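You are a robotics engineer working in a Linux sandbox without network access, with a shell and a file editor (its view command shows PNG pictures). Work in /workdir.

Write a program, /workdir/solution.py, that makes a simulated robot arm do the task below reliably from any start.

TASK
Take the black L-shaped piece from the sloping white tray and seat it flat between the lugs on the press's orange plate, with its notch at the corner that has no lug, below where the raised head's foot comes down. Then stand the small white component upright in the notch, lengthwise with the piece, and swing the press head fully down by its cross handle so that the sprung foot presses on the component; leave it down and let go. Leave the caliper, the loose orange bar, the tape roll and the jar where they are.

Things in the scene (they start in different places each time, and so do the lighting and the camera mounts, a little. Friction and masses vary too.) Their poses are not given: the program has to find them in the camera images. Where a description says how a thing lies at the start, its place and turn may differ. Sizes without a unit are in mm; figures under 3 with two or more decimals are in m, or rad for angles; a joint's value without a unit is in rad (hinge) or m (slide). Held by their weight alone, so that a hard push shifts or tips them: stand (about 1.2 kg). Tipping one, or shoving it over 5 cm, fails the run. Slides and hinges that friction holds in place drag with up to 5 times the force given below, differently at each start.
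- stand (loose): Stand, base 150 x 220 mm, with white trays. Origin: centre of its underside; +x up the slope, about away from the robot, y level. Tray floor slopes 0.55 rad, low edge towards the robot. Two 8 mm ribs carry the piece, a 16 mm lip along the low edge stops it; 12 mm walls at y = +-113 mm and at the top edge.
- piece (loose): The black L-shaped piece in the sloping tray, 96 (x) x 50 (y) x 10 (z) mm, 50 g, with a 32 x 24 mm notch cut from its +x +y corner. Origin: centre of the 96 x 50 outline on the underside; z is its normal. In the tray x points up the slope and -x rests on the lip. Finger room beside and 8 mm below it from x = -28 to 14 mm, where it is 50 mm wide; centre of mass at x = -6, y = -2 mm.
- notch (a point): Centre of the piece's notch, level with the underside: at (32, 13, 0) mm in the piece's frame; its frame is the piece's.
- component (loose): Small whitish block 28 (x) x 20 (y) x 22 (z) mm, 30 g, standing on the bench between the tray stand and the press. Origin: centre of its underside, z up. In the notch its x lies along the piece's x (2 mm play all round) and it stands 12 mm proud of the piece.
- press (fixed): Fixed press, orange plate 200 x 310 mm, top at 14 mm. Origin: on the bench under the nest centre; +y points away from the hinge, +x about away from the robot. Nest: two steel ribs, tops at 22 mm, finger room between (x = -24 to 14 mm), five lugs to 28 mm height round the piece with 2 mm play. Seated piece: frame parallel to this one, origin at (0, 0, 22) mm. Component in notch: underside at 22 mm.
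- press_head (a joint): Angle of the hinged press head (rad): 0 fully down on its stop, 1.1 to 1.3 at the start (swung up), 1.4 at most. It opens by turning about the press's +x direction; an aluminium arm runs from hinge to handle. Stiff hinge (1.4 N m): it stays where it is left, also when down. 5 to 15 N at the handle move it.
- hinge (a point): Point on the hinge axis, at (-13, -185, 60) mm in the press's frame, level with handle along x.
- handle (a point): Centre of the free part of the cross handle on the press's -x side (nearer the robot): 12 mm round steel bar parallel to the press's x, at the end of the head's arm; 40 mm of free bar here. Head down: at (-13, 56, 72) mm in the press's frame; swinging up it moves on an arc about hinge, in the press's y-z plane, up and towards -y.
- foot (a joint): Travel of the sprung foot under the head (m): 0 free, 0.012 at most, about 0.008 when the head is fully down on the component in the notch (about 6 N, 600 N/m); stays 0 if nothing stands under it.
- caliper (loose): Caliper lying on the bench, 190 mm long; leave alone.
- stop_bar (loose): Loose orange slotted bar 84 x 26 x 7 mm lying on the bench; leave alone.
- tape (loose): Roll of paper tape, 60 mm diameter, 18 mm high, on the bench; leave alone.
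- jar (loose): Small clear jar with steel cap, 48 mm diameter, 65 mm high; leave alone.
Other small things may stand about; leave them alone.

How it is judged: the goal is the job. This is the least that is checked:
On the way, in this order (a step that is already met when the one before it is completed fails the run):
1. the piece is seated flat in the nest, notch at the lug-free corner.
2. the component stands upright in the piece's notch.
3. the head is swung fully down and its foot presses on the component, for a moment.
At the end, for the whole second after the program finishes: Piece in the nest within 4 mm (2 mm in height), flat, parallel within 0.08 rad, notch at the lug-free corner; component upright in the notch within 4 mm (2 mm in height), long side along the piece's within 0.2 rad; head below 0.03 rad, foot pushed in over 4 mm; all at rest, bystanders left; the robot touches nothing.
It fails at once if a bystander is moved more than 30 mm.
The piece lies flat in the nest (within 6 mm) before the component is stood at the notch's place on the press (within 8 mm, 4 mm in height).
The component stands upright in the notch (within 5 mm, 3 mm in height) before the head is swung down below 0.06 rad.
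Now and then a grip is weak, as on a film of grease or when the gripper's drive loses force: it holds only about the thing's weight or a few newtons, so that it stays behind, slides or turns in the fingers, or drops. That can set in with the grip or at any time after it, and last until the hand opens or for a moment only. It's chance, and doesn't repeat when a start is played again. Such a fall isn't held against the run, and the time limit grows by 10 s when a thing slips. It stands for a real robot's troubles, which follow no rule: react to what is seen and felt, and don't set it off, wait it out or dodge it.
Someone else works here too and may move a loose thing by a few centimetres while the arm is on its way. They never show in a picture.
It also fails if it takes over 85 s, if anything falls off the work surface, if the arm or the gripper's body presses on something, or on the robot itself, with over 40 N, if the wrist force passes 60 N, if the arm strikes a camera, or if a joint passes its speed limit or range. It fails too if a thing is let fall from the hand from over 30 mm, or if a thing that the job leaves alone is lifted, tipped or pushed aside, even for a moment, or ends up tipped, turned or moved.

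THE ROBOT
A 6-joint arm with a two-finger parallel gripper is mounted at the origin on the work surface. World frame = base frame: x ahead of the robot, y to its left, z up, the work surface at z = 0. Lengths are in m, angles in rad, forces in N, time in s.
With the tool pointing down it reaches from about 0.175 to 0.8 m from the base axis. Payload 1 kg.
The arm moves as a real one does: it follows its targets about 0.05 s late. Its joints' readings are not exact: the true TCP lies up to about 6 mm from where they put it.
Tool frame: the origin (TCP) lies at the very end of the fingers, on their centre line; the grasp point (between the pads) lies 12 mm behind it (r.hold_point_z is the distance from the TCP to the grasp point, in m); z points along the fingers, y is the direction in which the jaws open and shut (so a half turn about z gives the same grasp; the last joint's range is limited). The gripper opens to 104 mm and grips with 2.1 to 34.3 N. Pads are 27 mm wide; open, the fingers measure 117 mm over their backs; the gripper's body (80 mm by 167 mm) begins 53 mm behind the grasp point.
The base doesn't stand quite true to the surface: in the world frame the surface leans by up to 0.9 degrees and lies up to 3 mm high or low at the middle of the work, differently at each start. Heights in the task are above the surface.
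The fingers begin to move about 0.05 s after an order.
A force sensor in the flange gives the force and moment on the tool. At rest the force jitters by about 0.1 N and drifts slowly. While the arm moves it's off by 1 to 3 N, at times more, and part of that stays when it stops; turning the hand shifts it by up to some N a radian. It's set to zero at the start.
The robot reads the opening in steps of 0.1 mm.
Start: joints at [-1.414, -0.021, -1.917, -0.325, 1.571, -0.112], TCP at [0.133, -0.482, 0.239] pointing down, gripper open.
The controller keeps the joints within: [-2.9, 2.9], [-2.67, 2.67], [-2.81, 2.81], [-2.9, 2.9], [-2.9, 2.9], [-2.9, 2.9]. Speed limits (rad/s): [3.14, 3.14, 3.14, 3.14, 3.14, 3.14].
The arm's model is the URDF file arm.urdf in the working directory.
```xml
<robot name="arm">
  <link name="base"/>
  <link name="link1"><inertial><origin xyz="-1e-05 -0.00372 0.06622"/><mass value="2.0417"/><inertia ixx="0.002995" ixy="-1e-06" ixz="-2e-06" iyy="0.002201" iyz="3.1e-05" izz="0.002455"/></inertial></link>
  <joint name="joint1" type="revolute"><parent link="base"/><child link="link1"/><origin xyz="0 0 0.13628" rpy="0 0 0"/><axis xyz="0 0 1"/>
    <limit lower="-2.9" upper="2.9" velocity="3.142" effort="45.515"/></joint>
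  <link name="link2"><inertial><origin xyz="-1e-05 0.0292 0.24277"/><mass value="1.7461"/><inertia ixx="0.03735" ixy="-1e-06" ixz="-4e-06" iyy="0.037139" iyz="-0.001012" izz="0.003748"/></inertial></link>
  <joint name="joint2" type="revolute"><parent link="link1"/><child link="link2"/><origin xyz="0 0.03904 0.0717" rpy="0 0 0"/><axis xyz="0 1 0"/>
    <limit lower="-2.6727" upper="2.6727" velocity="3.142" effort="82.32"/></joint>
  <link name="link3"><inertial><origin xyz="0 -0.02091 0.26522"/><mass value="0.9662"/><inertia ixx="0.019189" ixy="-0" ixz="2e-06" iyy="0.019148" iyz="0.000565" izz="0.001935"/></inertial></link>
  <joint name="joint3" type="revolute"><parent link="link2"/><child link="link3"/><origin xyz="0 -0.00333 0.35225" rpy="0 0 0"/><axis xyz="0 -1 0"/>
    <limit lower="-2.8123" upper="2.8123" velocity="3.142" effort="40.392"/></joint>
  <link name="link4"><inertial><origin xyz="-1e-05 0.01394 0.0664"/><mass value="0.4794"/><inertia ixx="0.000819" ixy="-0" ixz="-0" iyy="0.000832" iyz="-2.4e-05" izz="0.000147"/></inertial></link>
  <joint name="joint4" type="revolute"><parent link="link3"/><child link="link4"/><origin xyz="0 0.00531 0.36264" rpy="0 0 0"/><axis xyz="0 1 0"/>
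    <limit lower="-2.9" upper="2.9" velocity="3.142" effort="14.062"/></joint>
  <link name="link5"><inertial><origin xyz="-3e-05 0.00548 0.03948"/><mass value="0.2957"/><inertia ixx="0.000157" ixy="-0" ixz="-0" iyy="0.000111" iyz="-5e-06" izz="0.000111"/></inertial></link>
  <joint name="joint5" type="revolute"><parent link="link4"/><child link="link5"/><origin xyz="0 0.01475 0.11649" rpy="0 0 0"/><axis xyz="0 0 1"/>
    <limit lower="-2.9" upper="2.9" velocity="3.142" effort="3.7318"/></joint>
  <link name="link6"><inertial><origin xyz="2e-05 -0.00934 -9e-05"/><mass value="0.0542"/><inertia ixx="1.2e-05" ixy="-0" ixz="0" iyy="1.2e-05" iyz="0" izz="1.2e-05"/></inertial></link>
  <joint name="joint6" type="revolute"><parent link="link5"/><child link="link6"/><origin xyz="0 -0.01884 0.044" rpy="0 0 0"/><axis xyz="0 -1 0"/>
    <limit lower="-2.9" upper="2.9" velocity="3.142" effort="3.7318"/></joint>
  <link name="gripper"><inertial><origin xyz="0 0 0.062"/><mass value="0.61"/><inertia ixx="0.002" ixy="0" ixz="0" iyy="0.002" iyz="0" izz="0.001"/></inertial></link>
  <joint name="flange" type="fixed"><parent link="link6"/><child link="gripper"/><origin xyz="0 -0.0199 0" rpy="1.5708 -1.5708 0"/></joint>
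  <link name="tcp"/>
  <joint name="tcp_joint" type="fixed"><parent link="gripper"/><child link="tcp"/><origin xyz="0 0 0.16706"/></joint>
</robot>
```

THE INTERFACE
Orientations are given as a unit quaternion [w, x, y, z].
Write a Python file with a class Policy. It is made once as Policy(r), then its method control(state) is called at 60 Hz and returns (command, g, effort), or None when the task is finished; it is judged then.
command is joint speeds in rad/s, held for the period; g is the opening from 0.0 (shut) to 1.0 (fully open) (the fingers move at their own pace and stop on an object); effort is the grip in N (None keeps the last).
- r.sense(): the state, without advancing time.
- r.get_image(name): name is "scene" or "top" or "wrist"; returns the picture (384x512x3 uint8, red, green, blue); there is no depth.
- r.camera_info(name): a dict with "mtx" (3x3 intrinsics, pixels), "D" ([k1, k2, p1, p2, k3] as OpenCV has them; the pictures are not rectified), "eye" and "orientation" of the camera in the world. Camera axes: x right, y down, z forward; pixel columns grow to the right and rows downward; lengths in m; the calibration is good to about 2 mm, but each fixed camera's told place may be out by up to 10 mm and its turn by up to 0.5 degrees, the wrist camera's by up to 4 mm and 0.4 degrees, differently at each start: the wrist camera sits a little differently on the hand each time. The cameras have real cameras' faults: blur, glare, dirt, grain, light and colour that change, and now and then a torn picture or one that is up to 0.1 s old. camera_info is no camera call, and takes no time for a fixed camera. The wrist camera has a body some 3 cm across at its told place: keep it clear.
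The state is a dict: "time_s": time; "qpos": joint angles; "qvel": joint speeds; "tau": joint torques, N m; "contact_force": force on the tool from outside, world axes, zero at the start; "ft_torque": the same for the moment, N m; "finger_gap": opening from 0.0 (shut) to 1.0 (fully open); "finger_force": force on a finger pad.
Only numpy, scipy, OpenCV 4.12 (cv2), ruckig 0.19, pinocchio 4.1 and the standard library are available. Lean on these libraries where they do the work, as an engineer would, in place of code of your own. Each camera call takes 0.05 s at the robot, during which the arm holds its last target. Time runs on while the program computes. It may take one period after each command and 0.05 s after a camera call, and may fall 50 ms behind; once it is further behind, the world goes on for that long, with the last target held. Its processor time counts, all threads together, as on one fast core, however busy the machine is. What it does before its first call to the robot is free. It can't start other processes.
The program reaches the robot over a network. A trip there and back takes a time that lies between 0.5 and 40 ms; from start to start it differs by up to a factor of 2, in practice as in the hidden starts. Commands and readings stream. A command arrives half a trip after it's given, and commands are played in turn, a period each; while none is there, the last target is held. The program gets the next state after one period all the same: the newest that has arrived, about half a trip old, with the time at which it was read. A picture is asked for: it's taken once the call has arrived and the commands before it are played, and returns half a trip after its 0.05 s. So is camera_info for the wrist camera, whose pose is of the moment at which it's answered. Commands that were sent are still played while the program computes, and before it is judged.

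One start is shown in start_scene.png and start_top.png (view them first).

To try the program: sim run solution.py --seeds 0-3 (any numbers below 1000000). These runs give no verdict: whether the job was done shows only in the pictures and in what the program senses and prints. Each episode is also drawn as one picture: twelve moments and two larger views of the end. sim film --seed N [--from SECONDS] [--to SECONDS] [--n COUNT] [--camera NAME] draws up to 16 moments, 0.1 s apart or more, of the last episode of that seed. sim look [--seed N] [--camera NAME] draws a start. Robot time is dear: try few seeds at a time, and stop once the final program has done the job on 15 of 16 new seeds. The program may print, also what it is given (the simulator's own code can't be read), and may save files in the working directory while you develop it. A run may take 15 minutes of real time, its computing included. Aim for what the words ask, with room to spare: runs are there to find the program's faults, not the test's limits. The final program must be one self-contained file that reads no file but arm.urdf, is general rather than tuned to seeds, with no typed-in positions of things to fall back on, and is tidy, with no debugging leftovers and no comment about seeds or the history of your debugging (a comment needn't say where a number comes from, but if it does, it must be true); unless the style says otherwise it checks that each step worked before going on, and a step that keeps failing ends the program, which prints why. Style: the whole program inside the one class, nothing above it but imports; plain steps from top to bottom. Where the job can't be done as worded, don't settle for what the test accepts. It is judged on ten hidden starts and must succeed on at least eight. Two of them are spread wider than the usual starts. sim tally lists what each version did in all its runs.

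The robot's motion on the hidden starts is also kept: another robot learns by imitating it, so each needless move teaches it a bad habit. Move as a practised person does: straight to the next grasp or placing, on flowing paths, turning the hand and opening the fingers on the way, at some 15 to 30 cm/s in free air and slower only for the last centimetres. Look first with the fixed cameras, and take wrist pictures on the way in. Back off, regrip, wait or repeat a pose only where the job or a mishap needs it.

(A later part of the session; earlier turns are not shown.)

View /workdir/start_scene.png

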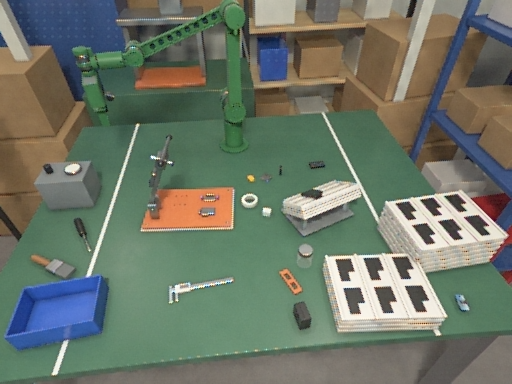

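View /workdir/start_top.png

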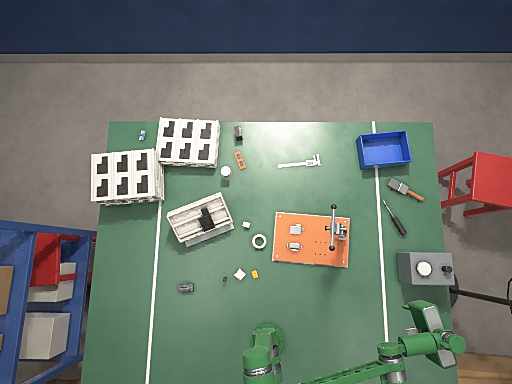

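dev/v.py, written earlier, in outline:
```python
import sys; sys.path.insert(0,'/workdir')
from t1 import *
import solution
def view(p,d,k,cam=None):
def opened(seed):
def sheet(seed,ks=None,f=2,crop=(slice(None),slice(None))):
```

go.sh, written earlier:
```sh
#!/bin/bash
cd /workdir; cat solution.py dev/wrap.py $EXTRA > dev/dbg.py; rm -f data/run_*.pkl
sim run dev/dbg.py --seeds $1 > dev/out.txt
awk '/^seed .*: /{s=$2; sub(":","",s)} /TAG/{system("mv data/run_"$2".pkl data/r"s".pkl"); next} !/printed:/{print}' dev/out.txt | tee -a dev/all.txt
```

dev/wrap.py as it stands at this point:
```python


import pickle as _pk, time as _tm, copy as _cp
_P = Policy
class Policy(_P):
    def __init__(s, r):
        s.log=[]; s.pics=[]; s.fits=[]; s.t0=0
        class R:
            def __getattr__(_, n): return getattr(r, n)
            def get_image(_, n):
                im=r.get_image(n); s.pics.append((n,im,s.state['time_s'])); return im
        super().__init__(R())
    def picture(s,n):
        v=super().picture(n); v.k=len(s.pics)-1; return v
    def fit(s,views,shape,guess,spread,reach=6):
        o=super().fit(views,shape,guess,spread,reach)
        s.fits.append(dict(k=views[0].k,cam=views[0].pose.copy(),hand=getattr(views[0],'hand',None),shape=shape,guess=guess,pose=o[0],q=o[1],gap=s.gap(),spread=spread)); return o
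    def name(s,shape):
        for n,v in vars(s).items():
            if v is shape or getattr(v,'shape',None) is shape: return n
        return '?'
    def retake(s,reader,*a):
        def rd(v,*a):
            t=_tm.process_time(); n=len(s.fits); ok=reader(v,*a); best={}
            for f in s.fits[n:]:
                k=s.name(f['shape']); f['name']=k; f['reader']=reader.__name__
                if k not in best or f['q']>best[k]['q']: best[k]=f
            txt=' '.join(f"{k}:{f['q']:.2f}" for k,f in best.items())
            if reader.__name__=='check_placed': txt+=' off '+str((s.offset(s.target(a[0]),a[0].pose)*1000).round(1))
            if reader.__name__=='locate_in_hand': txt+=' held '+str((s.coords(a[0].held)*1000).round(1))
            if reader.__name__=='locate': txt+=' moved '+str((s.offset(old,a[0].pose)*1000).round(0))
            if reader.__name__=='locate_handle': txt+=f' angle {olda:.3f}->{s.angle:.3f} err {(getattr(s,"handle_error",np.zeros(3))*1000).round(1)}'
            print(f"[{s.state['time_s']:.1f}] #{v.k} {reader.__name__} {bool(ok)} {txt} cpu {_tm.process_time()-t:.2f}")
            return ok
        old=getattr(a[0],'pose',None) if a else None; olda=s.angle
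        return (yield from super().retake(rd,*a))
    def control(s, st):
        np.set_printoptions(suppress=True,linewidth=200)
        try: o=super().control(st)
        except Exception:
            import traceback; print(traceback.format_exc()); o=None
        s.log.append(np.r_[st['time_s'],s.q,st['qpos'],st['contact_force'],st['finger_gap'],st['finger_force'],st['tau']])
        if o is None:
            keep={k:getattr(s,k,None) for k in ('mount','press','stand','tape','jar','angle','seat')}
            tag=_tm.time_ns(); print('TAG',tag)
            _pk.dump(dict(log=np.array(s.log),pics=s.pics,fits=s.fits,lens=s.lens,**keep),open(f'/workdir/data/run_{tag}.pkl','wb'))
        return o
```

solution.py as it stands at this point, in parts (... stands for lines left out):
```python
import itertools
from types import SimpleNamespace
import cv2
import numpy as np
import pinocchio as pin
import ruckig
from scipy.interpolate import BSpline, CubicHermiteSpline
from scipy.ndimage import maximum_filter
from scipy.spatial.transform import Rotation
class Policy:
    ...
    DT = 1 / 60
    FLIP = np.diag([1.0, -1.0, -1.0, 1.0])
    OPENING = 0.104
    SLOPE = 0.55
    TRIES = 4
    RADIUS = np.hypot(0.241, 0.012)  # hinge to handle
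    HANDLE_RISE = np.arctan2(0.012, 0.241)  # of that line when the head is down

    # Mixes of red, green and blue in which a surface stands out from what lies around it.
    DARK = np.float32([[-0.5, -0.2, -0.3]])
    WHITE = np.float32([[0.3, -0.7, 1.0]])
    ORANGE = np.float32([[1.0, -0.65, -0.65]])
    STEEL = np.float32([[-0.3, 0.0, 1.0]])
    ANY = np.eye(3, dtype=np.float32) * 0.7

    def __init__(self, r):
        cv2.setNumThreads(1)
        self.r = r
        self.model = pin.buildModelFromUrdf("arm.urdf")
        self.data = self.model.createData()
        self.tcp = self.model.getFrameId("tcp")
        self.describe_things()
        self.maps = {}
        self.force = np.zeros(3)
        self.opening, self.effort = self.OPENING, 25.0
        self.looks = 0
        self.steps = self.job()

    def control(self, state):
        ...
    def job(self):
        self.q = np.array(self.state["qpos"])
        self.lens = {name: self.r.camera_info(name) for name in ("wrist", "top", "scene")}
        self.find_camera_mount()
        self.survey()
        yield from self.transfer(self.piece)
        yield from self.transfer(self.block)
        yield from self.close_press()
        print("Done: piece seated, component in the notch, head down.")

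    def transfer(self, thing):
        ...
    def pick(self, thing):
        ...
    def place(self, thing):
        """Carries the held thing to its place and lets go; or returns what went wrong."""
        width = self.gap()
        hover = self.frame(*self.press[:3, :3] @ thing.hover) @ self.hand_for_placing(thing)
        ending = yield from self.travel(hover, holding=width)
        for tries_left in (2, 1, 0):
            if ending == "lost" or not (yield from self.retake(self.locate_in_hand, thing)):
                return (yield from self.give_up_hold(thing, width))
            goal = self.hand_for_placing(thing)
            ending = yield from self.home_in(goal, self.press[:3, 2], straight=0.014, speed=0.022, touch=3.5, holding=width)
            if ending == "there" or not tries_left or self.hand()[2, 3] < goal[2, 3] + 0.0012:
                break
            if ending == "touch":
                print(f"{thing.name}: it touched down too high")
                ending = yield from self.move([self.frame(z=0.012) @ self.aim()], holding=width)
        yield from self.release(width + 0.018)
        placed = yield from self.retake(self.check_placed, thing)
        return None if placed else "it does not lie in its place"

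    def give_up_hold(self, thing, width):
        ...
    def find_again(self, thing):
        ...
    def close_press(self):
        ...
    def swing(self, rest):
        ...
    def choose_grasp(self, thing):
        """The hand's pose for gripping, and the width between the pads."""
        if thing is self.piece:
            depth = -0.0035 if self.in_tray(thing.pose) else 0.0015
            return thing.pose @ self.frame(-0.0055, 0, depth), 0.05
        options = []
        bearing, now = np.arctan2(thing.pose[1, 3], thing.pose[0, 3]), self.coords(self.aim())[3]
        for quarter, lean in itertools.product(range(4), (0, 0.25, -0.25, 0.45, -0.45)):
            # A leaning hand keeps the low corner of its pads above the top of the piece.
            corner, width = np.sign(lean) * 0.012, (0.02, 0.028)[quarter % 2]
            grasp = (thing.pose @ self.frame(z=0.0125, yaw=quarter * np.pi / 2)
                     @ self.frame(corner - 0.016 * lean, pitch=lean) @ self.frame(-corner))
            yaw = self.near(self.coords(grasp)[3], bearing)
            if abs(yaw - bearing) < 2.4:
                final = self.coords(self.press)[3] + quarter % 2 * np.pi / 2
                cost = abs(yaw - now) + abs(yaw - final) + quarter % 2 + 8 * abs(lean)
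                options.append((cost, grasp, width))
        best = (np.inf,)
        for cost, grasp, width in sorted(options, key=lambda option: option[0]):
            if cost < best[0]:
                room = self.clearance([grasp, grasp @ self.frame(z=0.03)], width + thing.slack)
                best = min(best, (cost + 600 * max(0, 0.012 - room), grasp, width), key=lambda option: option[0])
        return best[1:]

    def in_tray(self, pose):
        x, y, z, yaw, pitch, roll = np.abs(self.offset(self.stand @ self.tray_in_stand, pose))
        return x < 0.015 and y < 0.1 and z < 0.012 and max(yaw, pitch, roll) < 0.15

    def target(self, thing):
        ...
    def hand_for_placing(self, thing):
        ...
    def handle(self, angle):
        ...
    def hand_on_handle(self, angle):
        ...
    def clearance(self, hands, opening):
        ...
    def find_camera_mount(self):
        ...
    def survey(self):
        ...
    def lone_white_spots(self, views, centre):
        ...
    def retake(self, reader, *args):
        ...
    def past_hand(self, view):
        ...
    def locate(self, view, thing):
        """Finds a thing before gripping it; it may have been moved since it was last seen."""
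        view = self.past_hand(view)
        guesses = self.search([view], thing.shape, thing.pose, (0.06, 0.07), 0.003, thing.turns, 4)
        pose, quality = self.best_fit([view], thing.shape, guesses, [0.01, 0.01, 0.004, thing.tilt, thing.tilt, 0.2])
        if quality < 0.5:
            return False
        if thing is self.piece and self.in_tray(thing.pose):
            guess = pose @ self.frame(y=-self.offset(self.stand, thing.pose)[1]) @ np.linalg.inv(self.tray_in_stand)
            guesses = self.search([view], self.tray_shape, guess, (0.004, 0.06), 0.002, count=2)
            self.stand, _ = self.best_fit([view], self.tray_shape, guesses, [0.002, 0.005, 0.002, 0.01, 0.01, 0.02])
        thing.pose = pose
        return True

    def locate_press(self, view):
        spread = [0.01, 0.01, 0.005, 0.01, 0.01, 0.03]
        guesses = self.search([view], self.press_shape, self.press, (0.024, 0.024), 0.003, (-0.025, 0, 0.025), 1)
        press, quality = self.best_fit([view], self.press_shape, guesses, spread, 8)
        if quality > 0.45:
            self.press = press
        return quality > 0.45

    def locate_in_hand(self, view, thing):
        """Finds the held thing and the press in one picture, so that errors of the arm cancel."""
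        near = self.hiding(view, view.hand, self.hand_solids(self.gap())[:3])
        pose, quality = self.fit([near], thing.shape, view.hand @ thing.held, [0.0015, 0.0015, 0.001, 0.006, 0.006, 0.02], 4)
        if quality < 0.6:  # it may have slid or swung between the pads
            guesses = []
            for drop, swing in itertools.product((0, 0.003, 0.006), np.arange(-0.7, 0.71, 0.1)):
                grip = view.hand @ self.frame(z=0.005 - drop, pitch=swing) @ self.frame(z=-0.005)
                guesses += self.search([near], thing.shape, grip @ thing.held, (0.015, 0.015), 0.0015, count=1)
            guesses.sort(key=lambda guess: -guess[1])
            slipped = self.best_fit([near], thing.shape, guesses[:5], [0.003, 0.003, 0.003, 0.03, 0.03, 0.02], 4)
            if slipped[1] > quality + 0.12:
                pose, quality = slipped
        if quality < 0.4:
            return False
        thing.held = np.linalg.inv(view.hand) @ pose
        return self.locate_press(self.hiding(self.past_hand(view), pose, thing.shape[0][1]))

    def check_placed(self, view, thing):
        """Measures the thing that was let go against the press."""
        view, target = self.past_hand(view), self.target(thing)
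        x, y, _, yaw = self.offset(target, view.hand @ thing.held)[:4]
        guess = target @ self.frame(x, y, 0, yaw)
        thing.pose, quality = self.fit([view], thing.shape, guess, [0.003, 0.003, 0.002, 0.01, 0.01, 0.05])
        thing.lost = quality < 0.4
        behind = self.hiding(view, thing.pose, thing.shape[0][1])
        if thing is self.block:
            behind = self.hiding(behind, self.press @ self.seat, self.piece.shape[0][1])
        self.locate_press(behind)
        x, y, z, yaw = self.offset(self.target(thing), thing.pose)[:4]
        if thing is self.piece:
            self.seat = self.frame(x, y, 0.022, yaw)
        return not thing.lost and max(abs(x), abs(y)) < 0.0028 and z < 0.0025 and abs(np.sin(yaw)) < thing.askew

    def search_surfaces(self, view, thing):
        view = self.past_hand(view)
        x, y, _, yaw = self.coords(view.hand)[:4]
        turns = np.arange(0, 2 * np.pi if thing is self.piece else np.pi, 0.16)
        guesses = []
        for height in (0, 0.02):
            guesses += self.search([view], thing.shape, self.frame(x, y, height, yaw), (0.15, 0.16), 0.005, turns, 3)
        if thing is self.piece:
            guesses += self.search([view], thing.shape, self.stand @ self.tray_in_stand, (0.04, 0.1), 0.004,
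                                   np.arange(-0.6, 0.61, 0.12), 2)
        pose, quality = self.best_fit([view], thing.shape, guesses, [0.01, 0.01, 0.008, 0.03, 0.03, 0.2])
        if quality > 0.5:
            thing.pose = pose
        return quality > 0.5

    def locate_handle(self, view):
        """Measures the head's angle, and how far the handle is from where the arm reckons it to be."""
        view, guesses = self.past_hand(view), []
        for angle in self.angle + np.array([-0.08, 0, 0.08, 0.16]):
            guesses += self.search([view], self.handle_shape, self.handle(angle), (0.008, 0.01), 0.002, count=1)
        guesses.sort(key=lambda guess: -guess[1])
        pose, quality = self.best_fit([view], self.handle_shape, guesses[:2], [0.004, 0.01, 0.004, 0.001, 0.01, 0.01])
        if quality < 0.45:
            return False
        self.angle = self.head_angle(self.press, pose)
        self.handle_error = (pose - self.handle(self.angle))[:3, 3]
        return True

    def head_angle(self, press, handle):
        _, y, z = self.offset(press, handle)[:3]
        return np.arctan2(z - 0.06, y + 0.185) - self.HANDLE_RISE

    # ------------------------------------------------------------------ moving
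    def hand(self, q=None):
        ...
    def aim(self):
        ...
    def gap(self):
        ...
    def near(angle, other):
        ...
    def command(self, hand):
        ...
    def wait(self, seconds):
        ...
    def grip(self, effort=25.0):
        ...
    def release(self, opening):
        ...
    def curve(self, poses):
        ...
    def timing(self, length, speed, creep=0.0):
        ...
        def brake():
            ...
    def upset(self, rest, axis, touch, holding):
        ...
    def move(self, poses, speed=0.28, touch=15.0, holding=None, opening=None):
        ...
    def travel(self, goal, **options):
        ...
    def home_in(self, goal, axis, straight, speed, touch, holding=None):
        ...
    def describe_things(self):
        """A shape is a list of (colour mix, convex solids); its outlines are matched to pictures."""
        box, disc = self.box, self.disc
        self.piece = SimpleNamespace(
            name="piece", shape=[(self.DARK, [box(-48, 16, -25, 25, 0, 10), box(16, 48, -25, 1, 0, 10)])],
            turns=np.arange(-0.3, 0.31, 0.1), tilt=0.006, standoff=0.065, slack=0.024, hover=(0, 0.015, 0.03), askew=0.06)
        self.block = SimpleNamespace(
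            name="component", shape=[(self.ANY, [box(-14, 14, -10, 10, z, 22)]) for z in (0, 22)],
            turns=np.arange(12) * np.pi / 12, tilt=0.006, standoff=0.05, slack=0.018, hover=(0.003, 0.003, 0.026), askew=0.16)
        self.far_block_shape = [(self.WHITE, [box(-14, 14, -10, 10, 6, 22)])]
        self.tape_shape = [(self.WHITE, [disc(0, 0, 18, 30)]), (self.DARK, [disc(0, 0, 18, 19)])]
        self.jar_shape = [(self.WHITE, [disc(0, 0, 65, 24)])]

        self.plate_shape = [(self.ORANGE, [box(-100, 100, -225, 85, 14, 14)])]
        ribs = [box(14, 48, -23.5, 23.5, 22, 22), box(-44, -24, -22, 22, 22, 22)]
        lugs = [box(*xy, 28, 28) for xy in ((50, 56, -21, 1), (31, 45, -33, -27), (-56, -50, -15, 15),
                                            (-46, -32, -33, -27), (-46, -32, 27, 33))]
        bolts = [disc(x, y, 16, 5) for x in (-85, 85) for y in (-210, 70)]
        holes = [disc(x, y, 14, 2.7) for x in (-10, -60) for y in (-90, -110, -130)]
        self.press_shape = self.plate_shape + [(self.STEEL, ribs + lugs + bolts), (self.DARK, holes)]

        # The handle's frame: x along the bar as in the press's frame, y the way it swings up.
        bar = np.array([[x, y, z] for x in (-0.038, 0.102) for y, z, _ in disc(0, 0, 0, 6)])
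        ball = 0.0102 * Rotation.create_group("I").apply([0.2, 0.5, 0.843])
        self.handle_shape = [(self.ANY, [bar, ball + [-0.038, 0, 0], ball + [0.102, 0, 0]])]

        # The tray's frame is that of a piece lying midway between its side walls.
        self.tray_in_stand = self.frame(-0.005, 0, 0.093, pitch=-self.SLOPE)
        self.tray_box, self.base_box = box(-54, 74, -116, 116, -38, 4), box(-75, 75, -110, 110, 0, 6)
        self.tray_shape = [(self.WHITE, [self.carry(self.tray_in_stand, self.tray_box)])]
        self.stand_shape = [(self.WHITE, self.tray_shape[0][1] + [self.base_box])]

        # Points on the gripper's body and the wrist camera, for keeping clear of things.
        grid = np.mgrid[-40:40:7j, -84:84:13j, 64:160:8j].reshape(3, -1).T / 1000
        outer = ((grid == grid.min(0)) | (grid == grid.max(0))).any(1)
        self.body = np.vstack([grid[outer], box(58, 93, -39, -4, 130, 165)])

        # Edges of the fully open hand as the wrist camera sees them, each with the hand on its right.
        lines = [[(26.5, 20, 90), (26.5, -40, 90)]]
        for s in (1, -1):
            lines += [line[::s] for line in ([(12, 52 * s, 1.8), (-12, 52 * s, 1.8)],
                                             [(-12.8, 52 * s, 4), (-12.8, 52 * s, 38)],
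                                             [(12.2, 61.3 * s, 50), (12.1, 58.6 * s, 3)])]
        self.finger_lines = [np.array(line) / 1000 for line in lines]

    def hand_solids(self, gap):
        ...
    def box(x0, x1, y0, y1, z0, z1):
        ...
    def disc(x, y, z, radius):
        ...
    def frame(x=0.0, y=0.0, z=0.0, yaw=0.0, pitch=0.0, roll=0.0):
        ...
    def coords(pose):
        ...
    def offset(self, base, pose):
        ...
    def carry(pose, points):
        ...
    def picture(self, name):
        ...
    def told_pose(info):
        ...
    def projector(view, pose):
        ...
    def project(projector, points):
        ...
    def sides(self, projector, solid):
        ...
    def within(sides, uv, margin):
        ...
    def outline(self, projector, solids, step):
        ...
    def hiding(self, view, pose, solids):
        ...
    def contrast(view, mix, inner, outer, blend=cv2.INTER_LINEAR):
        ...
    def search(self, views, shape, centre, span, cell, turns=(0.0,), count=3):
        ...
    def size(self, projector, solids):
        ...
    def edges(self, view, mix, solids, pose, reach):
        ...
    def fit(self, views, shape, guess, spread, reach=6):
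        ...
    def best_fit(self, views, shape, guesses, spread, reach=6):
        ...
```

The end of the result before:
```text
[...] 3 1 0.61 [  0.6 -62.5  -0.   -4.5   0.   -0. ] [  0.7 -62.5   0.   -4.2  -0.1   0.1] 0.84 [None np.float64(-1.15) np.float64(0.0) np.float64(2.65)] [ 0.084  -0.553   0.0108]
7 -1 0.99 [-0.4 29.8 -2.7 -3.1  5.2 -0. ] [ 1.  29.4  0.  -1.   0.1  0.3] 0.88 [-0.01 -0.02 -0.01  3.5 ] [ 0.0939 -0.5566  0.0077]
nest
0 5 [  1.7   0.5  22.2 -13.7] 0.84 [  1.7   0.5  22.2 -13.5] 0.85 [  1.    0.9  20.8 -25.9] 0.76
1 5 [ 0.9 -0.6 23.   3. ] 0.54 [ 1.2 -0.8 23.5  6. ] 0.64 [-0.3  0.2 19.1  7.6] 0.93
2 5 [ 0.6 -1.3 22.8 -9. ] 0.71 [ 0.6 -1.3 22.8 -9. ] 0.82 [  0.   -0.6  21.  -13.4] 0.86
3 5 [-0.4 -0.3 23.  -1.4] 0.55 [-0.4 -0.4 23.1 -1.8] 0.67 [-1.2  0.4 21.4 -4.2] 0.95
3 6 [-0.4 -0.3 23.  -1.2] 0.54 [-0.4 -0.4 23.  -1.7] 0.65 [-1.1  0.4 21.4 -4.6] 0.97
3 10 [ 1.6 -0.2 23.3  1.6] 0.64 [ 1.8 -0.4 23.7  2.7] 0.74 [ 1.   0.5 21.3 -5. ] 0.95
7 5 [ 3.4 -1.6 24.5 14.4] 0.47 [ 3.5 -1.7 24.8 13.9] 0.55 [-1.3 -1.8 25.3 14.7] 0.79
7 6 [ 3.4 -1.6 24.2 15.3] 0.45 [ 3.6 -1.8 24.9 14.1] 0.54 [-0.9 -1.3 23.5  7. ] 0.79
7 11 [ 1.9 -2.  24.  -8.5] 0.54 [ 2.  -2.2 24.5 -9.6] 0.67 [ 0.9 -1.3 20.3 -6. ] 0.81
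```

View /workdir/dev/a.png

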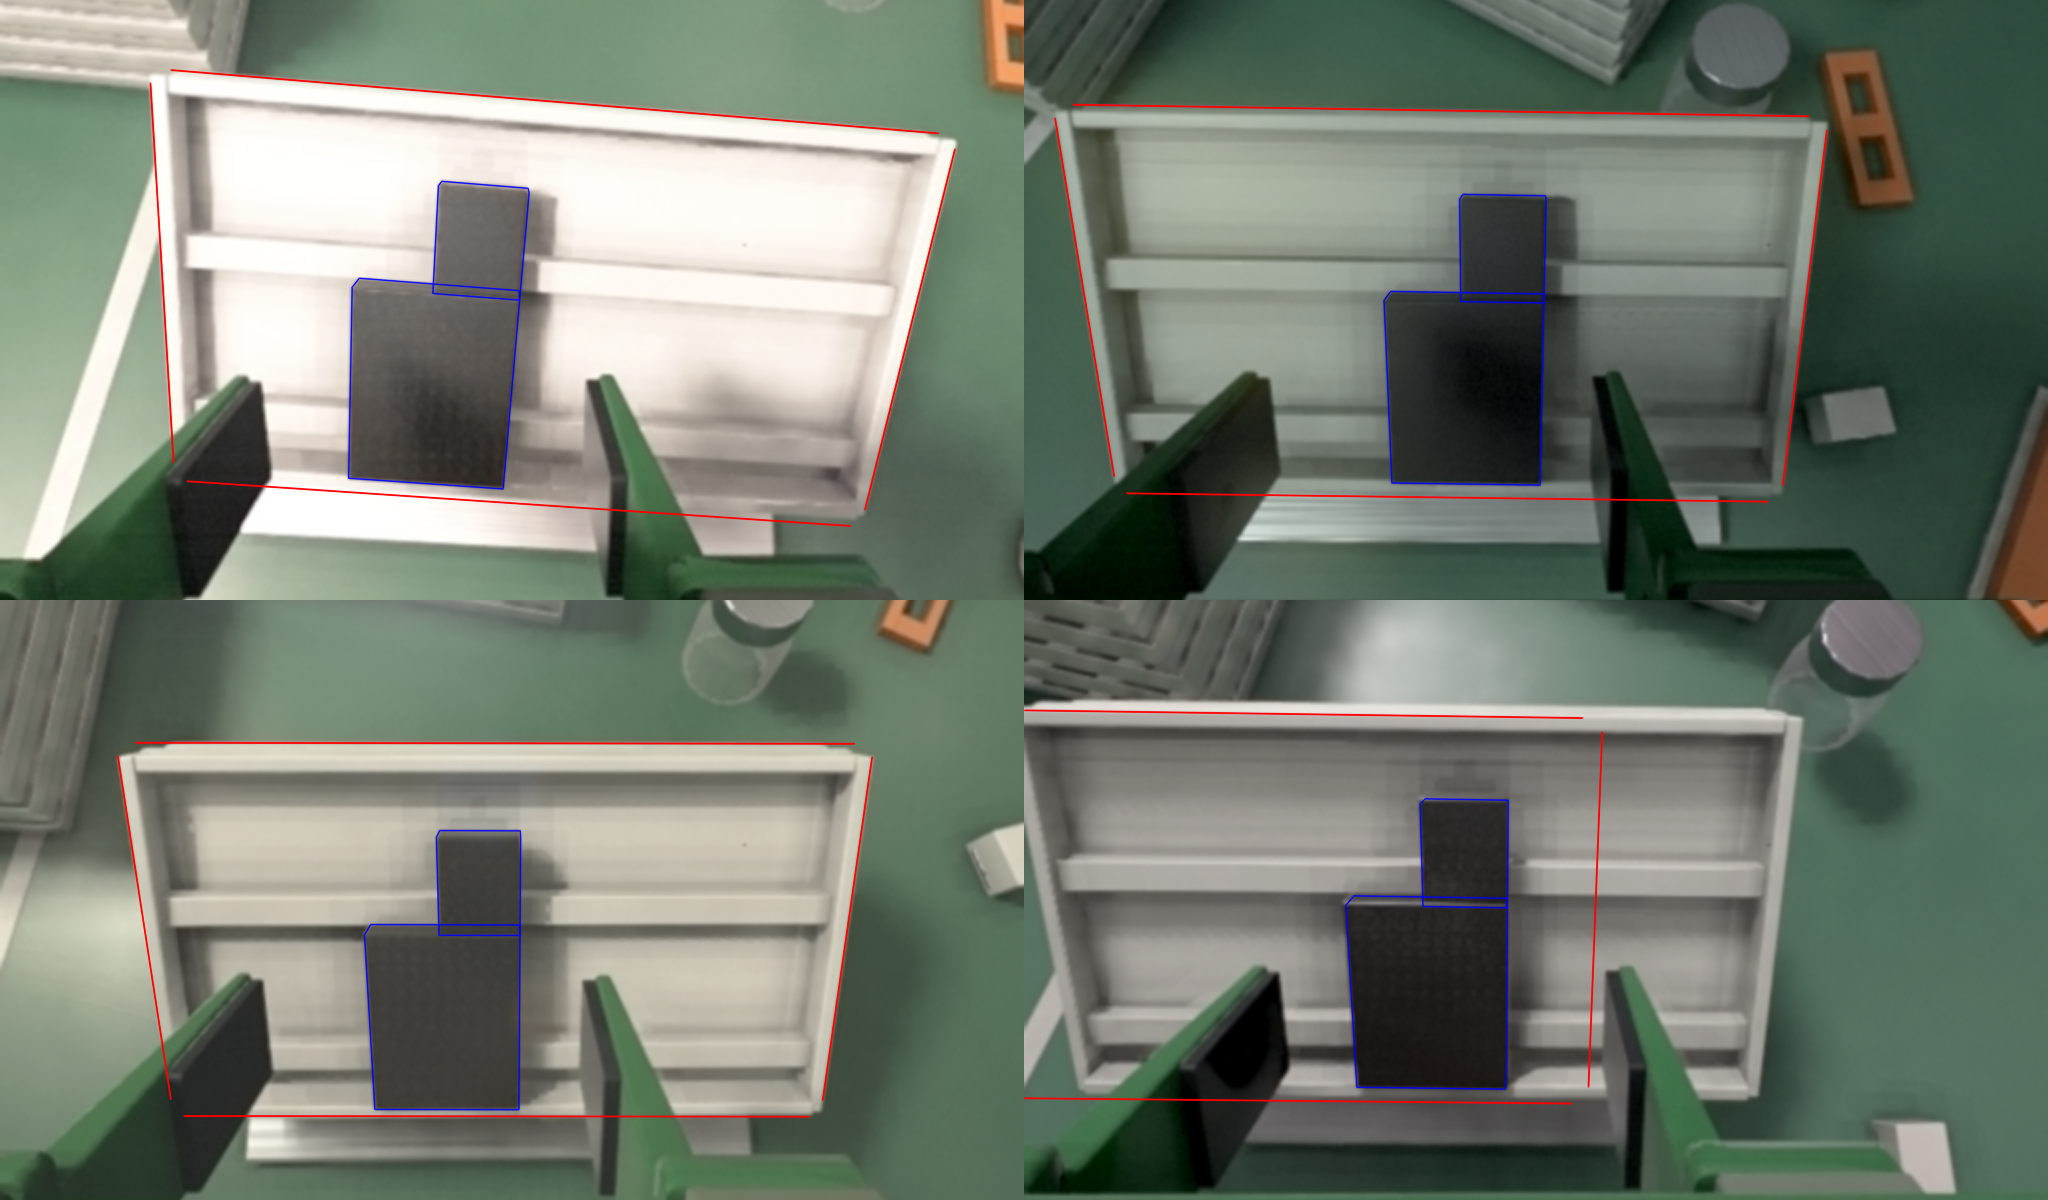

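```bash
cd /workdir; python - <<'E'
s=open('solution.py').read()
def sub(a,b,new):
    global s
    i=s.index(a); j=s.index(b,i); s=s[:i]+new+s[j:]
def rep(a,b):
    global s
    assert a in s,a; s=s.replace(a,b)
sub("        if thing is self.piece and self.in_tray(thing.pose):","    def locate_press",'''        thing.pose = pose
        if thing is self.piece and abs(self.coords(pose)[4] + self.SLOPE) < 0.1:
            self.locate_tray(view, quality)
        return True

    def locate_tray(self, view, piece_quality):
        """Finds the tray round the piece. Its wide rim tells the piece's height better than the piece does."""
        _, y, _, yaw = self.offset(self.stand @ self.tray_in_stand, self.piece.pose)[:4]
        middle = self.piece.pose @ self.frame(yaw=-yaw if abs(yaw) > 0.2 else 0) @ self.frame(y=-y)
        guesses = [guess for side in self.tray_sides
                   for guess in self.search([view], [(self.WHITE, [side])], middle, (0, 0.06), 0.002, count=2)]
        tray, quality = self.best_fit([view], self.tray_shape, guesses, [0.004, 0.005, 0.004, 0.005, 0.005, 0.04], 8)
        if quality < 0.6:
            return
        self.stand = tray @ np.linalg.inv(self.tray_in_stand)
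        x, y, _, yaw = self.offset(tray, self.piece.pose)[:4]
        pose, quality = self.fit([view], self.piece.shape, tray @ self.frame(x, y, 0.0005, yaw),
                                 [0.003, 0.003, 0.0004, 0.002, 0.002, 0.03])
        if quality > piece_quality - 0.2:
            self.piece.pose = pose

''')
rep('''        self.tray_shape = [(self.WHITE, [self.carry(self.tray_in_stand, self.tray_box)])]
        self.stand_shape = [(self.WHITE, self.tray_shape[0][1] + [self.base_box])]
''','''        self.tray_shape = [(self.WHITE, [self.tray_box])]
        self.tray_sides = [np.array([(-50, 116 * s, 4), (70, 116 * s, 4)][::s]) / 1000 for s in (1, -1)]
        self.stand_shape = [(self.WHITE, [self.carry(self.tray_in_stand, self.tray_box), self.base_box])]
''')
rep("return x < 0.015 and y < 0.1 and z < 0.012 and max(yaw, pitch, roll) < 0.15","return x < 0.03 and y < 0.1 and z < 0.02 and max(yaw, pitch, roll) < 0.2")
rep("DARK = np.float32([[-0.5, -0.2, -0.3]])","DARK = np.float32([[-0.7, -0.1, -0.2]])")
sub("    def check_placed","    def search_surfaces",'''    def check_placed(self, view, thing):
        """Measures the thing that was let go against the press."""
        view = self.past_hand(view)
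        behind = self.hiding(view, self.target(thing), thing.shape[0][1])
        self.locate_press(self.hiding(behind, self.press @ self.seat, self.piece.shape[0][1]))
        if thing is self.piece:
            view = self.hiding(view, self.press, self.lug_surrounds)
        target = self.target(thing)
        x, y, _, yaw = self.offset(target, view.hand @ thing.held)[:4]
        guess = target @ self.frame(x, y, 0, yaw)
        thing.pose, quality = self.fit([view], thing.shape, guess, [0.003, 0.003, 0.002, 0.01, 0.01, 0.05], 4)
        thing.lost = quality < 0.4
        if thing is self.piece:
            flat, _ = self.fit([view], thing.shape, guess, [0.001, 0.001, 0.0002, 0.002, 0.002, 0.01], 4)
            self.seat = np.linalg.inv(self.press) @ flat
        x, y, z, yaw = self.offset(target, thing.pose)[:4]
        return not thing.lost and max(abs(x), abs(y)) < 0.003 and z < 0.0033 and abs(np.sin(yaw)) < thing.askew

''')
rep("        bolts = [","        self.lug_surrounds = [lug + 0.003 * np.sign((lug - lug.mean(0)).round(6)) for lug in lugs]\n        bolts = [")
rep("        self.looks = 0\n","        self.looks = 0\n        self.seat = self.frame(z=0.022)  # the piece's pose in the nest\n")
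rep('''            if ending == "there" or not tries_left or self.hand()[2, 3] < goal[2, 3] + 0.0012:
                break
            if ending == "touch":
''','''            down = ending == "there" or self.hand()[2, 3] < goal[2, 3] + thing.drop
            if down or not tries_left:
                break
            if ending == "touch":
''')
rep("return None if placed else","return None if placed and down else")
rep("askew=0.06)","drop=0.001, askew=0.06)"); rep("askew=0.16)","drop=0.005, askew=0.16)")
rep("for drop, swing in itertools.product((0, 0.003, 0.006), np.arange(-0.7, 0.71, 0.1)):","for drop, swing in itertools.product((-0.003, 0, 0.003, 0.006), np.arange(-0.6, 0.61, 0.12)):")
rep("self.frame(z=0.0125, yaw","self.frame(z=0.013, yaw")
rep('''        yield from self.transfer(self.block)
''','''        x, y, _, yaw = self.offset(self.press, self.block.pose)[:4]
        self.block.pose = self.press @ self.frame(x, y, 0, yaw)  # the bench is now known best from the press
        yield from self.transfer(self.block)
''')
open('solution.py','w').write(s)
s=open('dev/wrap.py').read()
s=s.replace("    def control(s, st):","""    def home_in(s,goal,axis,**k):
        g=super().home_in(goal,axis,**k); seen=False
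        while True:
            try: c=next(g)
            except StopIteration as e:
                print(f"      home_in {e.value} at6 {at if seen else None} end {(s.offset(goal,s.hand())*1000)[:4].round(1)}"); return e.value
            o=s.offset(goal,s.hand())
            if not seen and o[2]<.0068: seen=True; at=(o*1000)[[0,1,3]].round(1)
            yield c
    def control(s, st):""")
open('dev/wrap.py','w').write(s)
E
cd dev; cat > a5.py <<'E'
from v import *
for s in (0,1,2,3,7):
    p,d=opened(s); v=p.past_hand(view(p,d,3)); f=[f for f in d['fits'] if f['k']==3][0]; p.piece.pose=f['guess']; p.stand=d['stand']
    if s==3: p.stand=p.stand@p.frame(y=-.05)
    T=max([f for f in d['fits'] if f['k']==3 and f['name']=='piece'],key=lambda f:f['q'])['pose']
    p.locate(view(p,d,3),p.piece); print(s,(p.offset(T,p.piece.pose)*1000).round(1),(p.offset(p.stand@p.tray_in_stand,p.piece.pose)*1000).round(1))
for e,et in ((0,0),(.2,.2),(.15,.3),(.3,.3),(0,.4)):
  o=[]
  for s in (0,1,2,3,7):
    p,d=opened(s); sh=[(p.ANY,[p.box(-14+e,14-e,-10+e,10-e,e,22-e)]),(p.ANY,[p.box(-14+et,14-et,-10+et,10-et,22-e,22-e)])]
    f=[f for f in d['fits'] if f.get('reader')=='check_placed' and f['name']=='block'][-1]; pr=[g for g in d['fits'] if g['k']==f['k'] and g['name']=='press_shape'][0]['pose']
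    T,q=p.fit([p.past_hand(view(p,d,f['k']))],sh,f['pose'],[.003,.003,.006,.004,.004,.05],3); o.append(p.offset(pr,T)[2]*1000-22)
    f=max([f for f in d['fits'] if f.get('reader')=='locate' and f['name']=='block'],key=lambda f:f['q'])
    T,q=p.fit([p.past_hand(view(p,d,f['k']))],sh,f['pose'],[.003,.003,.006,.004,.004,.05],3); o.append(p.offset(pr,T)[2]*1000)
  print(e,et,np.array(o).reshape(-1,2).T.round(1).tolist())
E
python a5.py
```

```text
0 [ 0.2  0.   0.4  0.1 -0.4  4.9] [ 1.2 32.2  0.4 -2.3 -0.3  0.2]
1 [ 0.   0.  -0.1  0.4  7.4  3.6] [ 1.5 -6.3  0.4 -1.6 -0.3  0. ]
2 [ 0.1  0.1  0.2 -0.3 -3.4  9.4] [ 1.6 17.7  0.4 -1.4 -0.2  0.1]
3 [ 2.7 -0.6  4.8  3.4 -4.9  0.4] [ 1.2 -5.1  0.4 -2.3  0.1  0.1]
7 [ 1.8 -0.4  3.6  2.8 -6.8  7.1] [ 1.3 29.8  0.5 -0.8  0.   0.1]
0 0 [[-2.7, -4.2, -2.9, -0.3, -2.7], [-4.3, -4.2, -1.7, 1.2, -4.4]]
0.2 0.2 [[-0.7, -2.4, -0.8, 1.7, -0.8], [-2.0, -1.5, 0.5, 3.5, -2.2]]
0.15 0.3 [[-0.9, -2.7, -1.1, 1.3, -1.1], [-2.1, -1.5, 0.4, 2.9, -2.2]]
0.3 0.3 [[0.4, -1.5, 0.2, 2.7, 0.2], [-0.9, -0.2, 1.7, 4.6, -1.1]]
0 0.4 [[-2.2, -4.2, -2.5, 0.0, -2.2], [-3.6, -2.4, -0.3, 1.1, -3.3]]
```

```bash
cd /workdir; python - <<'E'
s=open('solution.py').read()
def rep(a,b):
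    global s
    assert a in s,a; s=s.replace(a,b)
rep("[box(-14, 14, -10, 10, z, 22)]) for z in (0, 22)]","[box(-13.75, 13.75, -9.75, 9.75, z, 21.75)]) for z in (0.25, 21.75)]")
rep('''        guesses = self.search([view], thing.shape, thing.pose, (0.06, 0.07), 0.003, thing.turns, 4)
        pose, quality = self.best_fit([view], thing.shape, guesses, [0.01, 0.01, 0.004, thing.tilt, thing.tilt, 0.2])
''','''        level = self.frame(*self.coords(thing.pose)[:4])
        tilt = np.linalg.inv(level) @ thing.pose
        tilted = [(mix, [self.carry(tilt, solid) for solid in solids]) for mix, solids in thing.shape]
        guesses = [(pose @ tilt, score) for pose, score in self.search([view], tilted, level, (0.06, 0.07), 0.003, thing.turns, 4)]
        pose, quality = self.best_fit([view], thing.shape, guesses, [0.01, 0.01, thing.rise, 0.006, 0.006, 0.2])
''')
rep("0.31, 0.1), tilt=0.006","0.31, 0.1), rise=0.004"); rep("/ 12, tilt=0.006","/ 12, rise=0.0012")
open('solution.py','w').write(s)
E
dev/go.sh 3-10
```

```text
seed 3: ran (29.14 s, 0.09 s of it while the program computed)
  peaks (forces smoothed over 0.04 s; joint_speed as a share of its limit): {'wrist_N': 29.62, 'joint_speed': 0.5}; upsets: ['component was moved 25 mm at 2.6 s']
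    [4.5] #3 locate True piece:0.89 tray_shape:0.89 moved [ -7.  11.  -0. -18.  -8.   0.] cpu 0.21
          home_in there at6 [ 0.4 -0.6  0.2] end [ 0.2 -1.7 -0.4 -1.8]
    piece: it slipped in the fingers
    [8.5] #4 locate True piece:0.88 tray_shape:0.92 moved [ 0. -0.  0.  0. -7. -1.] cpu 0.21
          home_in there at6 [0.3 0.3 0.7] end [-0.2  0.2 -0.4  1.1]
    [12.4] #5 locate_in_hand True piece:0.72 press_shape:0.92 held [ 5.1 -0.2  4.2 -0.3  1.1  0.5] cpu 0.12
          home_in there at6 [0.9 1.9 2.2] end [-0.3 -0.3 -0.3  0.8]
    [14.0] #6 check_placed True press_shape:0.94 piece:0.50 off [ 0.7 -0.8  1.5  3.3 -0.1  2. ] cpu 0.14
    [15.7] #7 locate True block:0.89 moved [-11.  34.   1.  96.   2.   1.] cpu 0.21
          home_in there at6 [0.1 0.  0.6] end [-0.2  0.2 -0.3  0.3]
    [18.9] #8 locate_in_hand True block:0.87 press_shape:0.86 held [ -8.2  -0.1 -13.5   5.3 251.3   2.4] cpu 0.11
          home_in there at6 [ 1.5 -0.1  0. ] end [-0.2 -0.1 -0.2 -0.9]
    [20.5] #9 check_placed True press_shape:0.98 block:0.84 off [  0.7  -0.1   1.5 -10.4   4.8  -4. ] cpu 0.12
    [22.9] #10 locate_handle True handle_shape:0.93 angle 1.150->1.169 err [ 4.9  0.1 -1.7] cpu 0.07
          home_in there at6 [-0.  -0.5 -0.5] end [-0.2  0.1 -0.3 -0.5]
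    [27.8] #11 locate_handle True handle_shape:0.94 angle 0.000->0.006 err [ 0.6 -0.3 -0. ] cpu 0.06
    Done: piece seated, component in the notch, head down.
seed 4: ran (25.29 s, 0.08 s of it while the program computed)
  peaks (forces smoothed over 0.04 s; joint_speed as a share of its limit): {'wrist_N': 27.8, 'joint_speed': 0.53}
    [4.1] #3 locate True piece:0.90 tray_shape:0.97 moved [ 0.  4. -2. -1.  4.  9.] cpu 0.20
          home_in there at6 [ 0.3 -0.1 -2.6] end [-0.7  1.9 -0.2  1. ]
    [7.8] #4 locate_in_hand True piece:0.83 press_shape:0.89 held [ 4.6  0.2  3.  -3.4 -1.6 -0.3] cpu 0.12
          home_in there at6 [ 0.5  0.3 -1.5] end [-0.4  0.9 -0.3 -0.2]
    [9.5] #5 check_placed True press_shape:0.91 piece:0.93 off [0.9 0.6 0.6 5.3 0.6 2.4] cpu 0.13
    [11.6] #6 locate True block:0.88 moved [ -0. -13.   0. 541.   3.  -6.] cpu 0.20
          home_in there at6 [-0.8  1.8  1.2] end [-3.8  2.8 -0.3  4.2]
    [14.7] #7 locate_in_hand True block:0.83 press_shape:0.77 held [   -0.1     0.    -12.8 -3138.6     1.1     0.7] cpu 0.12
          home_in there at6 [ 0.  -0.  -1.4] end [ 0.1  0.6 -0.2 -0.2]
    [16.3] #8 check_placed True press_shape:0.94 block:0.74 off [   1.     0.6    0.1 3132.5   -1.8   -2.4] cpu 0.13
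    [18.8] #9 locate_handle True handle_shape:0.93 angle 1.299->1.297 err [ 3.1 -0.4 -1. ] cpu 0.06
          home_in there at6 [ 0.1 -0.8 -0.7] end [-0.1 -0.  -0.9 -0.6]
    [24.0] #10 locate_handle True handle_shape:0.93 angle 0.000->0.002 err [0.3 0.3 0. ] cpu 0.06
    Done: piece seated, component in the notch, head down.
seed 5: ran (27.06 s, 0.12 s of it while the program computed)
  peaks (forces smoothed over 0.04 s; joint_speed as a share of its limit): {'wrist_N': 27.39, 'joint_speed': 0.44}
    [4.3] #3 locate True piece:0.99 tray_shape:0.78 moved [ -4.  13.   3. -13.  -0.   4.] cpu 0.20
          home_in there at6 [ 0.3 -0.2 -2. ] end [-0.2  0.  -0.4 -1.4]
    [8.2] #4 locate_in_hand True piece:0.81 press_shape:0.91 held [ 3.9  0.1  2.3 -6.1 -1.9 -1.5] cpu 0.12
          home_in touch at6 [ 0.9 -0.2 -2.5] end [ 1.2 -0.4  4.2 -2.5]
    piece: it touched down too high
    [10.0] #5 locate_in_hand True piece:0.72 press_shape:0.83 held [ 3.7  0.1  1.9 -7.7 -3.3 -2.8] cpu 0.12
          home_in there at6 [ 0.2 -1.4 -2.7] end [-0.3  0.5  0.2 -2.2]
    [11.4] #6 check_placed True press_shape:0.85 piece:0.83 off [ 1.2  0.1  0.7  8.  -1.2 -1.8] cpu 0.14
    [13.5] #7 locate True block:0.85 moved [   1.    6.    0. 3047.  -28.   -7.] cpu 0.25
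          home_in there at6 [-0.  -0.3 -1.9] end [-0.2  0.1 -0.2 -1.5]
    [16.8] #8 locate_in_hand True block:0.64 press_shape:0.81 held [   -7.8    -0.2   -14.1 -3136.8  -250.1    -1.4] cpu 0.12
          home_in there at6 [ 1.3 -0.7 -2.2] end [ 0.2  0.2  0.3 -1.6]
    [18.4] #9 check_placed True press_shape:0.97 block:0.90 off [   1.2    1.2    0.5 3132.9    2.9    6.9] cpu 0.11
    [20.7] #10 locate_handle True handle_shape:0.80 angle 1.175->1.194 err [ 4.1 -0.7 -3.5] cpu 0.05
          home_in there at6 [-0.2 -0.7 -1.2] end [-0.3 -0.1 -0.1 -1.5]
    [25.8] #11 locate_handle True handle_shape:0.93 angle 0.000->0.006 err [ 0.5 -0.7 -0. ] cpu 0.07
    Done: piece seated, component in the notch, head down.
seed 6: ran (27.82 s, 0.12 s of it while the program computed)
  peaks (forces smoothed over 0.04 s; joint_speed as a share of its limit): {'wrist_N': 29.71, 'joint_speed': 0.39}
    [4.5] #3 locate True piece:0.87 tray_shape:0.88 moved [ -2.   6.   3. -16.   0.   6.] cpu 0.20
          home_in there at6 [ 0.4 -0.2 -1.8] end [-0.  -0.3 -0.6 -2.1]
    [8.9] #4 locate_in_hand True piece:0.67 press_shape:0.91 held [ 4.2 -0.2  2.8  0.   0.9  0.4] cpu 0.13
          home_in touch at6 [ 0.4  0.2 -1.8] end [0.8 1.4 1.5 0.2]
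    piece: it touched down too high
    [10.8] #5 locate_in_hand True piece:0.61 press_shape:0.94 held [ 4.  -0.1  1.9 -1.6  0.  -0.6] cpu 0.11
          home_in there at6 [ 0.6 -1.1 -0.8] end [-0.5 -0.9  0.9 -2.4]
    [12.2] #6 check_placed True press_shape:0.89 piece:0.66 off [ 0.8 -0.9  1.1 -0.8  2.7  2.3] cpu 0.15
    [14.2] #7 locate True block:0.90 moved [  6.  -2.  -0. 257.  -0.   1.] cpu 0.25
          home_in there at6 [ 0.4 -0.2 -0.4] end [-0.1  0.8 -0.2 -0.4]
    [17.6] #8 locate_in_hand True block:0.87 press_shape:0.77 held [ -0.6  -0.  -12.8   4.5  -0.8   0.7] cpu 0.11
          home_in there at6 [-0.3 -0.9 -2.9] end [ 0.9  2.6 -0.2  3.4]
    [19.3] #9 check_placed True press_shape:0.90 block:0.76 off [  1.3   1.   -0.8 -28.1   8.1   2.7] cpu 0.16
    [21.6] #10 locate_handle True handle_shape:0.93 angle 1.101->1.113 err [ 2.9 -0.3 -1.5] cpu 0.05
          home_in there at6 [ 0.1 -0.4 -0.3] end [-0.1  0.2 -0.3 -0.1]
    [26.5] #11 locate_handle True handle_shape:0.83 angle 0.000->0.000 err [0.1 0.1 0. ] cpu 0.06
    Done: piece seated, component in the notch, head down.
seed 7: ran (25.15 s, 0.05 s of it while the program computed)
  peaks (forces smoothed over 0.04 s; joint_speed as a share of its limit): {'wrist_N': 30.58, 'joint_speed': 0.33}
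    [4.2] #3 locate True piece:0.89 tray_shape:0.77 moved [ 2.  3.  3. 71. -5. 43.] cpu 0.19
          home_in there at6 [-0.3  1.5  1.4] end [-0.3  0.4 -0.2  0.6]
    [8.0] #4 locate_in_hand True piece:0.77 press_shape:0.92 held [ 4.7 -0.   2.8  2.2 -0.8 -2.3] cpu 0.10
          home_in touch at6 [ 0.9  1.5 -0.6] end [ 0.2 -0.2  0.9 -0.9]
    [9.6] #5 check_placed True press_shape:0.96 piece:0.51 off [ 1.1 -1.6  2.6 -4.4  0.6 -0.5] cpu 0.14
    [11.5] #6 locate True block:1.00 moved [   1.    3.    0. 2939.  -22.    5.] cpu 0.23
          home_in there at6 [ 0.3 -0.2 -0.6] end [-0.7 -0.  -0.2 -0.5]
    [14.6] #7 locate_in_hand True block:0.83 press_shape:0.84 held [    0.5    -0.2   -12.5 -3138.5     1.4    -2.3] cpu 0.13
          home_in touch at6 [-0.2 -0.6 -2.2] end [ 0.8 -0.6  1.6 -3.7]
    [16.2] #8 check_placed True press_shape:0.95 block:0.92 off [   1.7   -0.2    0.8 3134.6   -3.7    3.2] cpu 0.10
    [18.6] #9 locate_handle True handle_shape:0.94 angle 1.299->1.308 err [ 1.8 -0.4 -2. ] cpu 0.05
          home_in there at6 [-0.1 -0.5 -0.5] end [-0.4 -0.2  0.1 -1.1]
    [23.8] #10 locate_handle True handle_shape:0.95 angle 0.000->-0.001 err [-0.3 -0.4 -0. ] cpu 0.08
    Done: piece seated, component in the notch, head down.
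seed 8: ran (25.22 s, 0.1 s of it while the program computed)
  peaks (forces smoothed over 0.04 s; joint_speed as a share of its limit): {'wrist_N': 27.97, 'joint_speed': 0.42}; upsets: ['component was moved 16 mm at 6.6 s']
    [4.3] #3 locate True piece:0.89 tray_shape:0.91 moved [-10.  10.  -1. -51.   1.  14.] cpu 0.26
          home_in there at6 [ 0.3 -0.3 -2.5] end [-0.2  0.2 -0.4 -2. ]
    [8.4] #4 locate_in_hand True piece:0.80 press_shape:0.79 held [ 3.6  0.1  2.4 -4.7 -1.8 -0.7] cpu 0.11
          home_in there at6 [ 0.3  0.6 -1.1] end [-0.3  0.4 -0.2  0.1]
    [10.0] #5 check_placed True press_shape:0.78 piece:0.79 off [ 0.4 -0.8  0.8  6.8 -1.4  1.1] cpu 0.14
    [11.9] #6 locate True block:0.81 moved [  9. -21.   0.  32.  -1.  -0.] cpu 0.24
          home_in there at6 [0.8 0.1 0.8] end [ 1.2 -2.  -0.3 -2.6]
    [15.1] #7 locate_in_hand True block:0.84 press_shape:0.73 held [   -0.6    -0.4   -13.6 -3137.9    -2.     -0.6] cpu 0.11
          home_in there at6 [-0.2 -0.5 -1.7] end [ 0.5  0.   0.6 -1.1]
    [16.7] #8 check_placed True press_shape:0.84 block:0.76 off [   1.2   -0.2    0.9 3135.4    4.9   -9.3] cpu 0.12
    [19.0] #9 locate_handle True handle_shape:0.84 angle 1.150->1.167 err [ 6.4 -1.1 -2.4] cpu 0.04
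          home_in there at6 [-0.2 -0.9 -1.4] end [-0.1  0.1 -0.3 -0.8]
    [23.9] #10 locate_handle True handle_shape:0.75 angle 0.000->0.009 err [ 0.3 -0.2 -0. ] cpu 0.06
    Done: piece seated, component in the notch, head down.
seed 9: ran (27.97 s)
  peaks (forces smoothed over 0.04 s; joint_speed as a share of its limit): {'wrist_N': 30.07, 'joint_speed': 0.44}; upsets: ['component was moved 22 mm at 2.8 s']
    [4.1] #3 locate True piece:0.99 tray_shape:0.80 moved [-9.  3. -1.  9.  4.  6.] cpu 0.21
          home_in there at6 [ 0.3  0.5 -3.2] end [-0.2  2.5 -0.3  0.2]
    [8.1] #4 locate_in_hand True piece:0.74 press_shape:0.87 held [ 5.  -0.2  4.2  4.5  0.4  0.9] cpu 0.11
          home_in touch at6 [ 0.5 -0.  -1.8] end [ 0.3  0.1  1.1 -5.5]
    piece: it touched down too high
    [10.1] #5 locate_in_hand True piece:0.63 press_shape:0.83 held [ 3.8  0.   3.3  0.2 -1.6 -0.9] cpu 0.12
          home_in there at6 [ 0.2 -0.9 -0.7] end [-0.5 -0.1  0.4 -1.5]
    [11.4] #6 check_placed True press_shape:0.84 piece:0.86 off [ 1.  -0.2 -0.1  5.3 -1.1 -1.4] cpu 0.15
    [13.4] #7 locate True block:0.87 moved [   -7.    23.    -0. -3090.     6.    16.] cpu 0.19
          home_in there at6 [ 0.2  0.2 -0.8] end [-0.1  0.7 -0.3 -0.5]
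    [17.0] #8 locate_in_hand True block:0.86 press_shape:0.72 held [   -0.4    -0.4   -12.9 -1573.2     1.1    -3.3] cpu 0.12
          home_in there at6 [-0.1  0.2 -0.5] end [-0.   0.1 -0.  -1.2]
    [18.7] #9 check_placed True press_shape:0.98 block:0.82 off [ 0.1 -0.7 -1.1  4.  -1.2 -6.4] cpu 0.13
    [21.6] #10 locate_handle True handle_shape:0.87 angle 1.150->1.171 err [ 1.9 -0.6 -2.3] cpu 0.05
          home_in there at6 [-0.5 -0.8 -1.2] end [-0.3 -0.1 -0.3 -1.2]
    [26.7] #11 locate_handle True handle_shape:0.90 angle 0.000->0.005 err [-0.2 -0.2 -0. ] cpu 0.06
    Done: piece seated, component in the notch, head down.
seed 10: ran (26.97 s, 0.12 s of it while the program computed)
  peaks (forces smoothed over 0.04 s; joint_speed as a share of its limit): {'wrist_N': 29.27, 'joint_speed': 0.44}
    [4.2] #3 locate True piece:0.99 tray_shape:0.76 moved [-7.  2.  7. -7. -1. -1.] cpu 0.20
          home_in there at6 [ 0.3 -0.2 -1.3] end [-0.1 -0.1 -0.4 -1.4]
    [8.1] #4 locate_in_hand True piece:0.71 press_shape:0.79 held [ 4.7 -0.2  3.2  0.6  1.4  1.2] cpu 0.11
          home_in touch at6 [1.2 1.4 1.1] end [ 0.5 -0.1  1.3  0.6]
    piece: it touched down too high
    [10.0] #5 locate_in_hand True piece:0.62 press_shape:0.81 held [ 3.3  0.   2.  -5.  -1.6 -1.4] cpu 0.11
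          home_in there at6 [ 0.4 -0.8 -0.8] end [-0.4  0.1  0.4 -1.9]
    [11.4] #6 check_placed True press_shape:0.88 piece:0.66 off [ 2.1 -0.9  3.  18.3  0.7 -0.7] cpu 0.14
    [13.4] #7 locate True block:0.89 moved [ -3.  -3.  -0. 196.  -3.   1.] cpu 0.26
          home_in there at6 [ 0.1 -0.1  1.6] end [-0.1 -0.4 -0.2  0.4]
    [16.7] #8 locate_in_hand True block:0.93 press_shape:0.72 held [  -0.4   -0.1  -13.2 3134.7   -1.4    0.5] cpu 0.13
          home_in there at6 [-0.3 -0.5  0.3] end [-0.  -0.6  0.5 -0.6]
    [18.3] #9 check_placed True press_shape:0.85 block:0.90 off [  -0.1   -0.7   -1.3 3141.1   -5.9    8.7] cpu 0.10
    [20.6] #10 locate_handle True handle_shape:0.63 angle 1.138->1.132 err [ 4.6 -0.1 -2.1] cpu 0.06
          home_in there at6 [1.9 1.8 4.4] end [-0.1  0.2 -0.3  2.7]
    [25.6] #11 locate_handle True handle_shape:0.93 angle 0.000->0.001 err [-0.2 -0.1 -0. ] cpu 0.06
    Done: piece seated, component in the notch, head down.
seed 3 drawn, picture: /workdir/pics/film_38_3.png
seed 4 drawn, picture: /workdir/pics/film_38_4.png
seed 5 drawn, picture: /workdir/pics/film_38_5.png
seed 6 drawn, picture: /workdir/pics/film_38_6.png
seed 7 drawn, picture: /workdir/pics/film_38_7.png
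seed 8 drawn, picture: /workdir/pics/film_38_8.png
seed 9 drawn, picture: /workdir/pics/film_38_9.png
seed 10 drawn, picture: /workdir/pics/film_38_10.png
8 run
```

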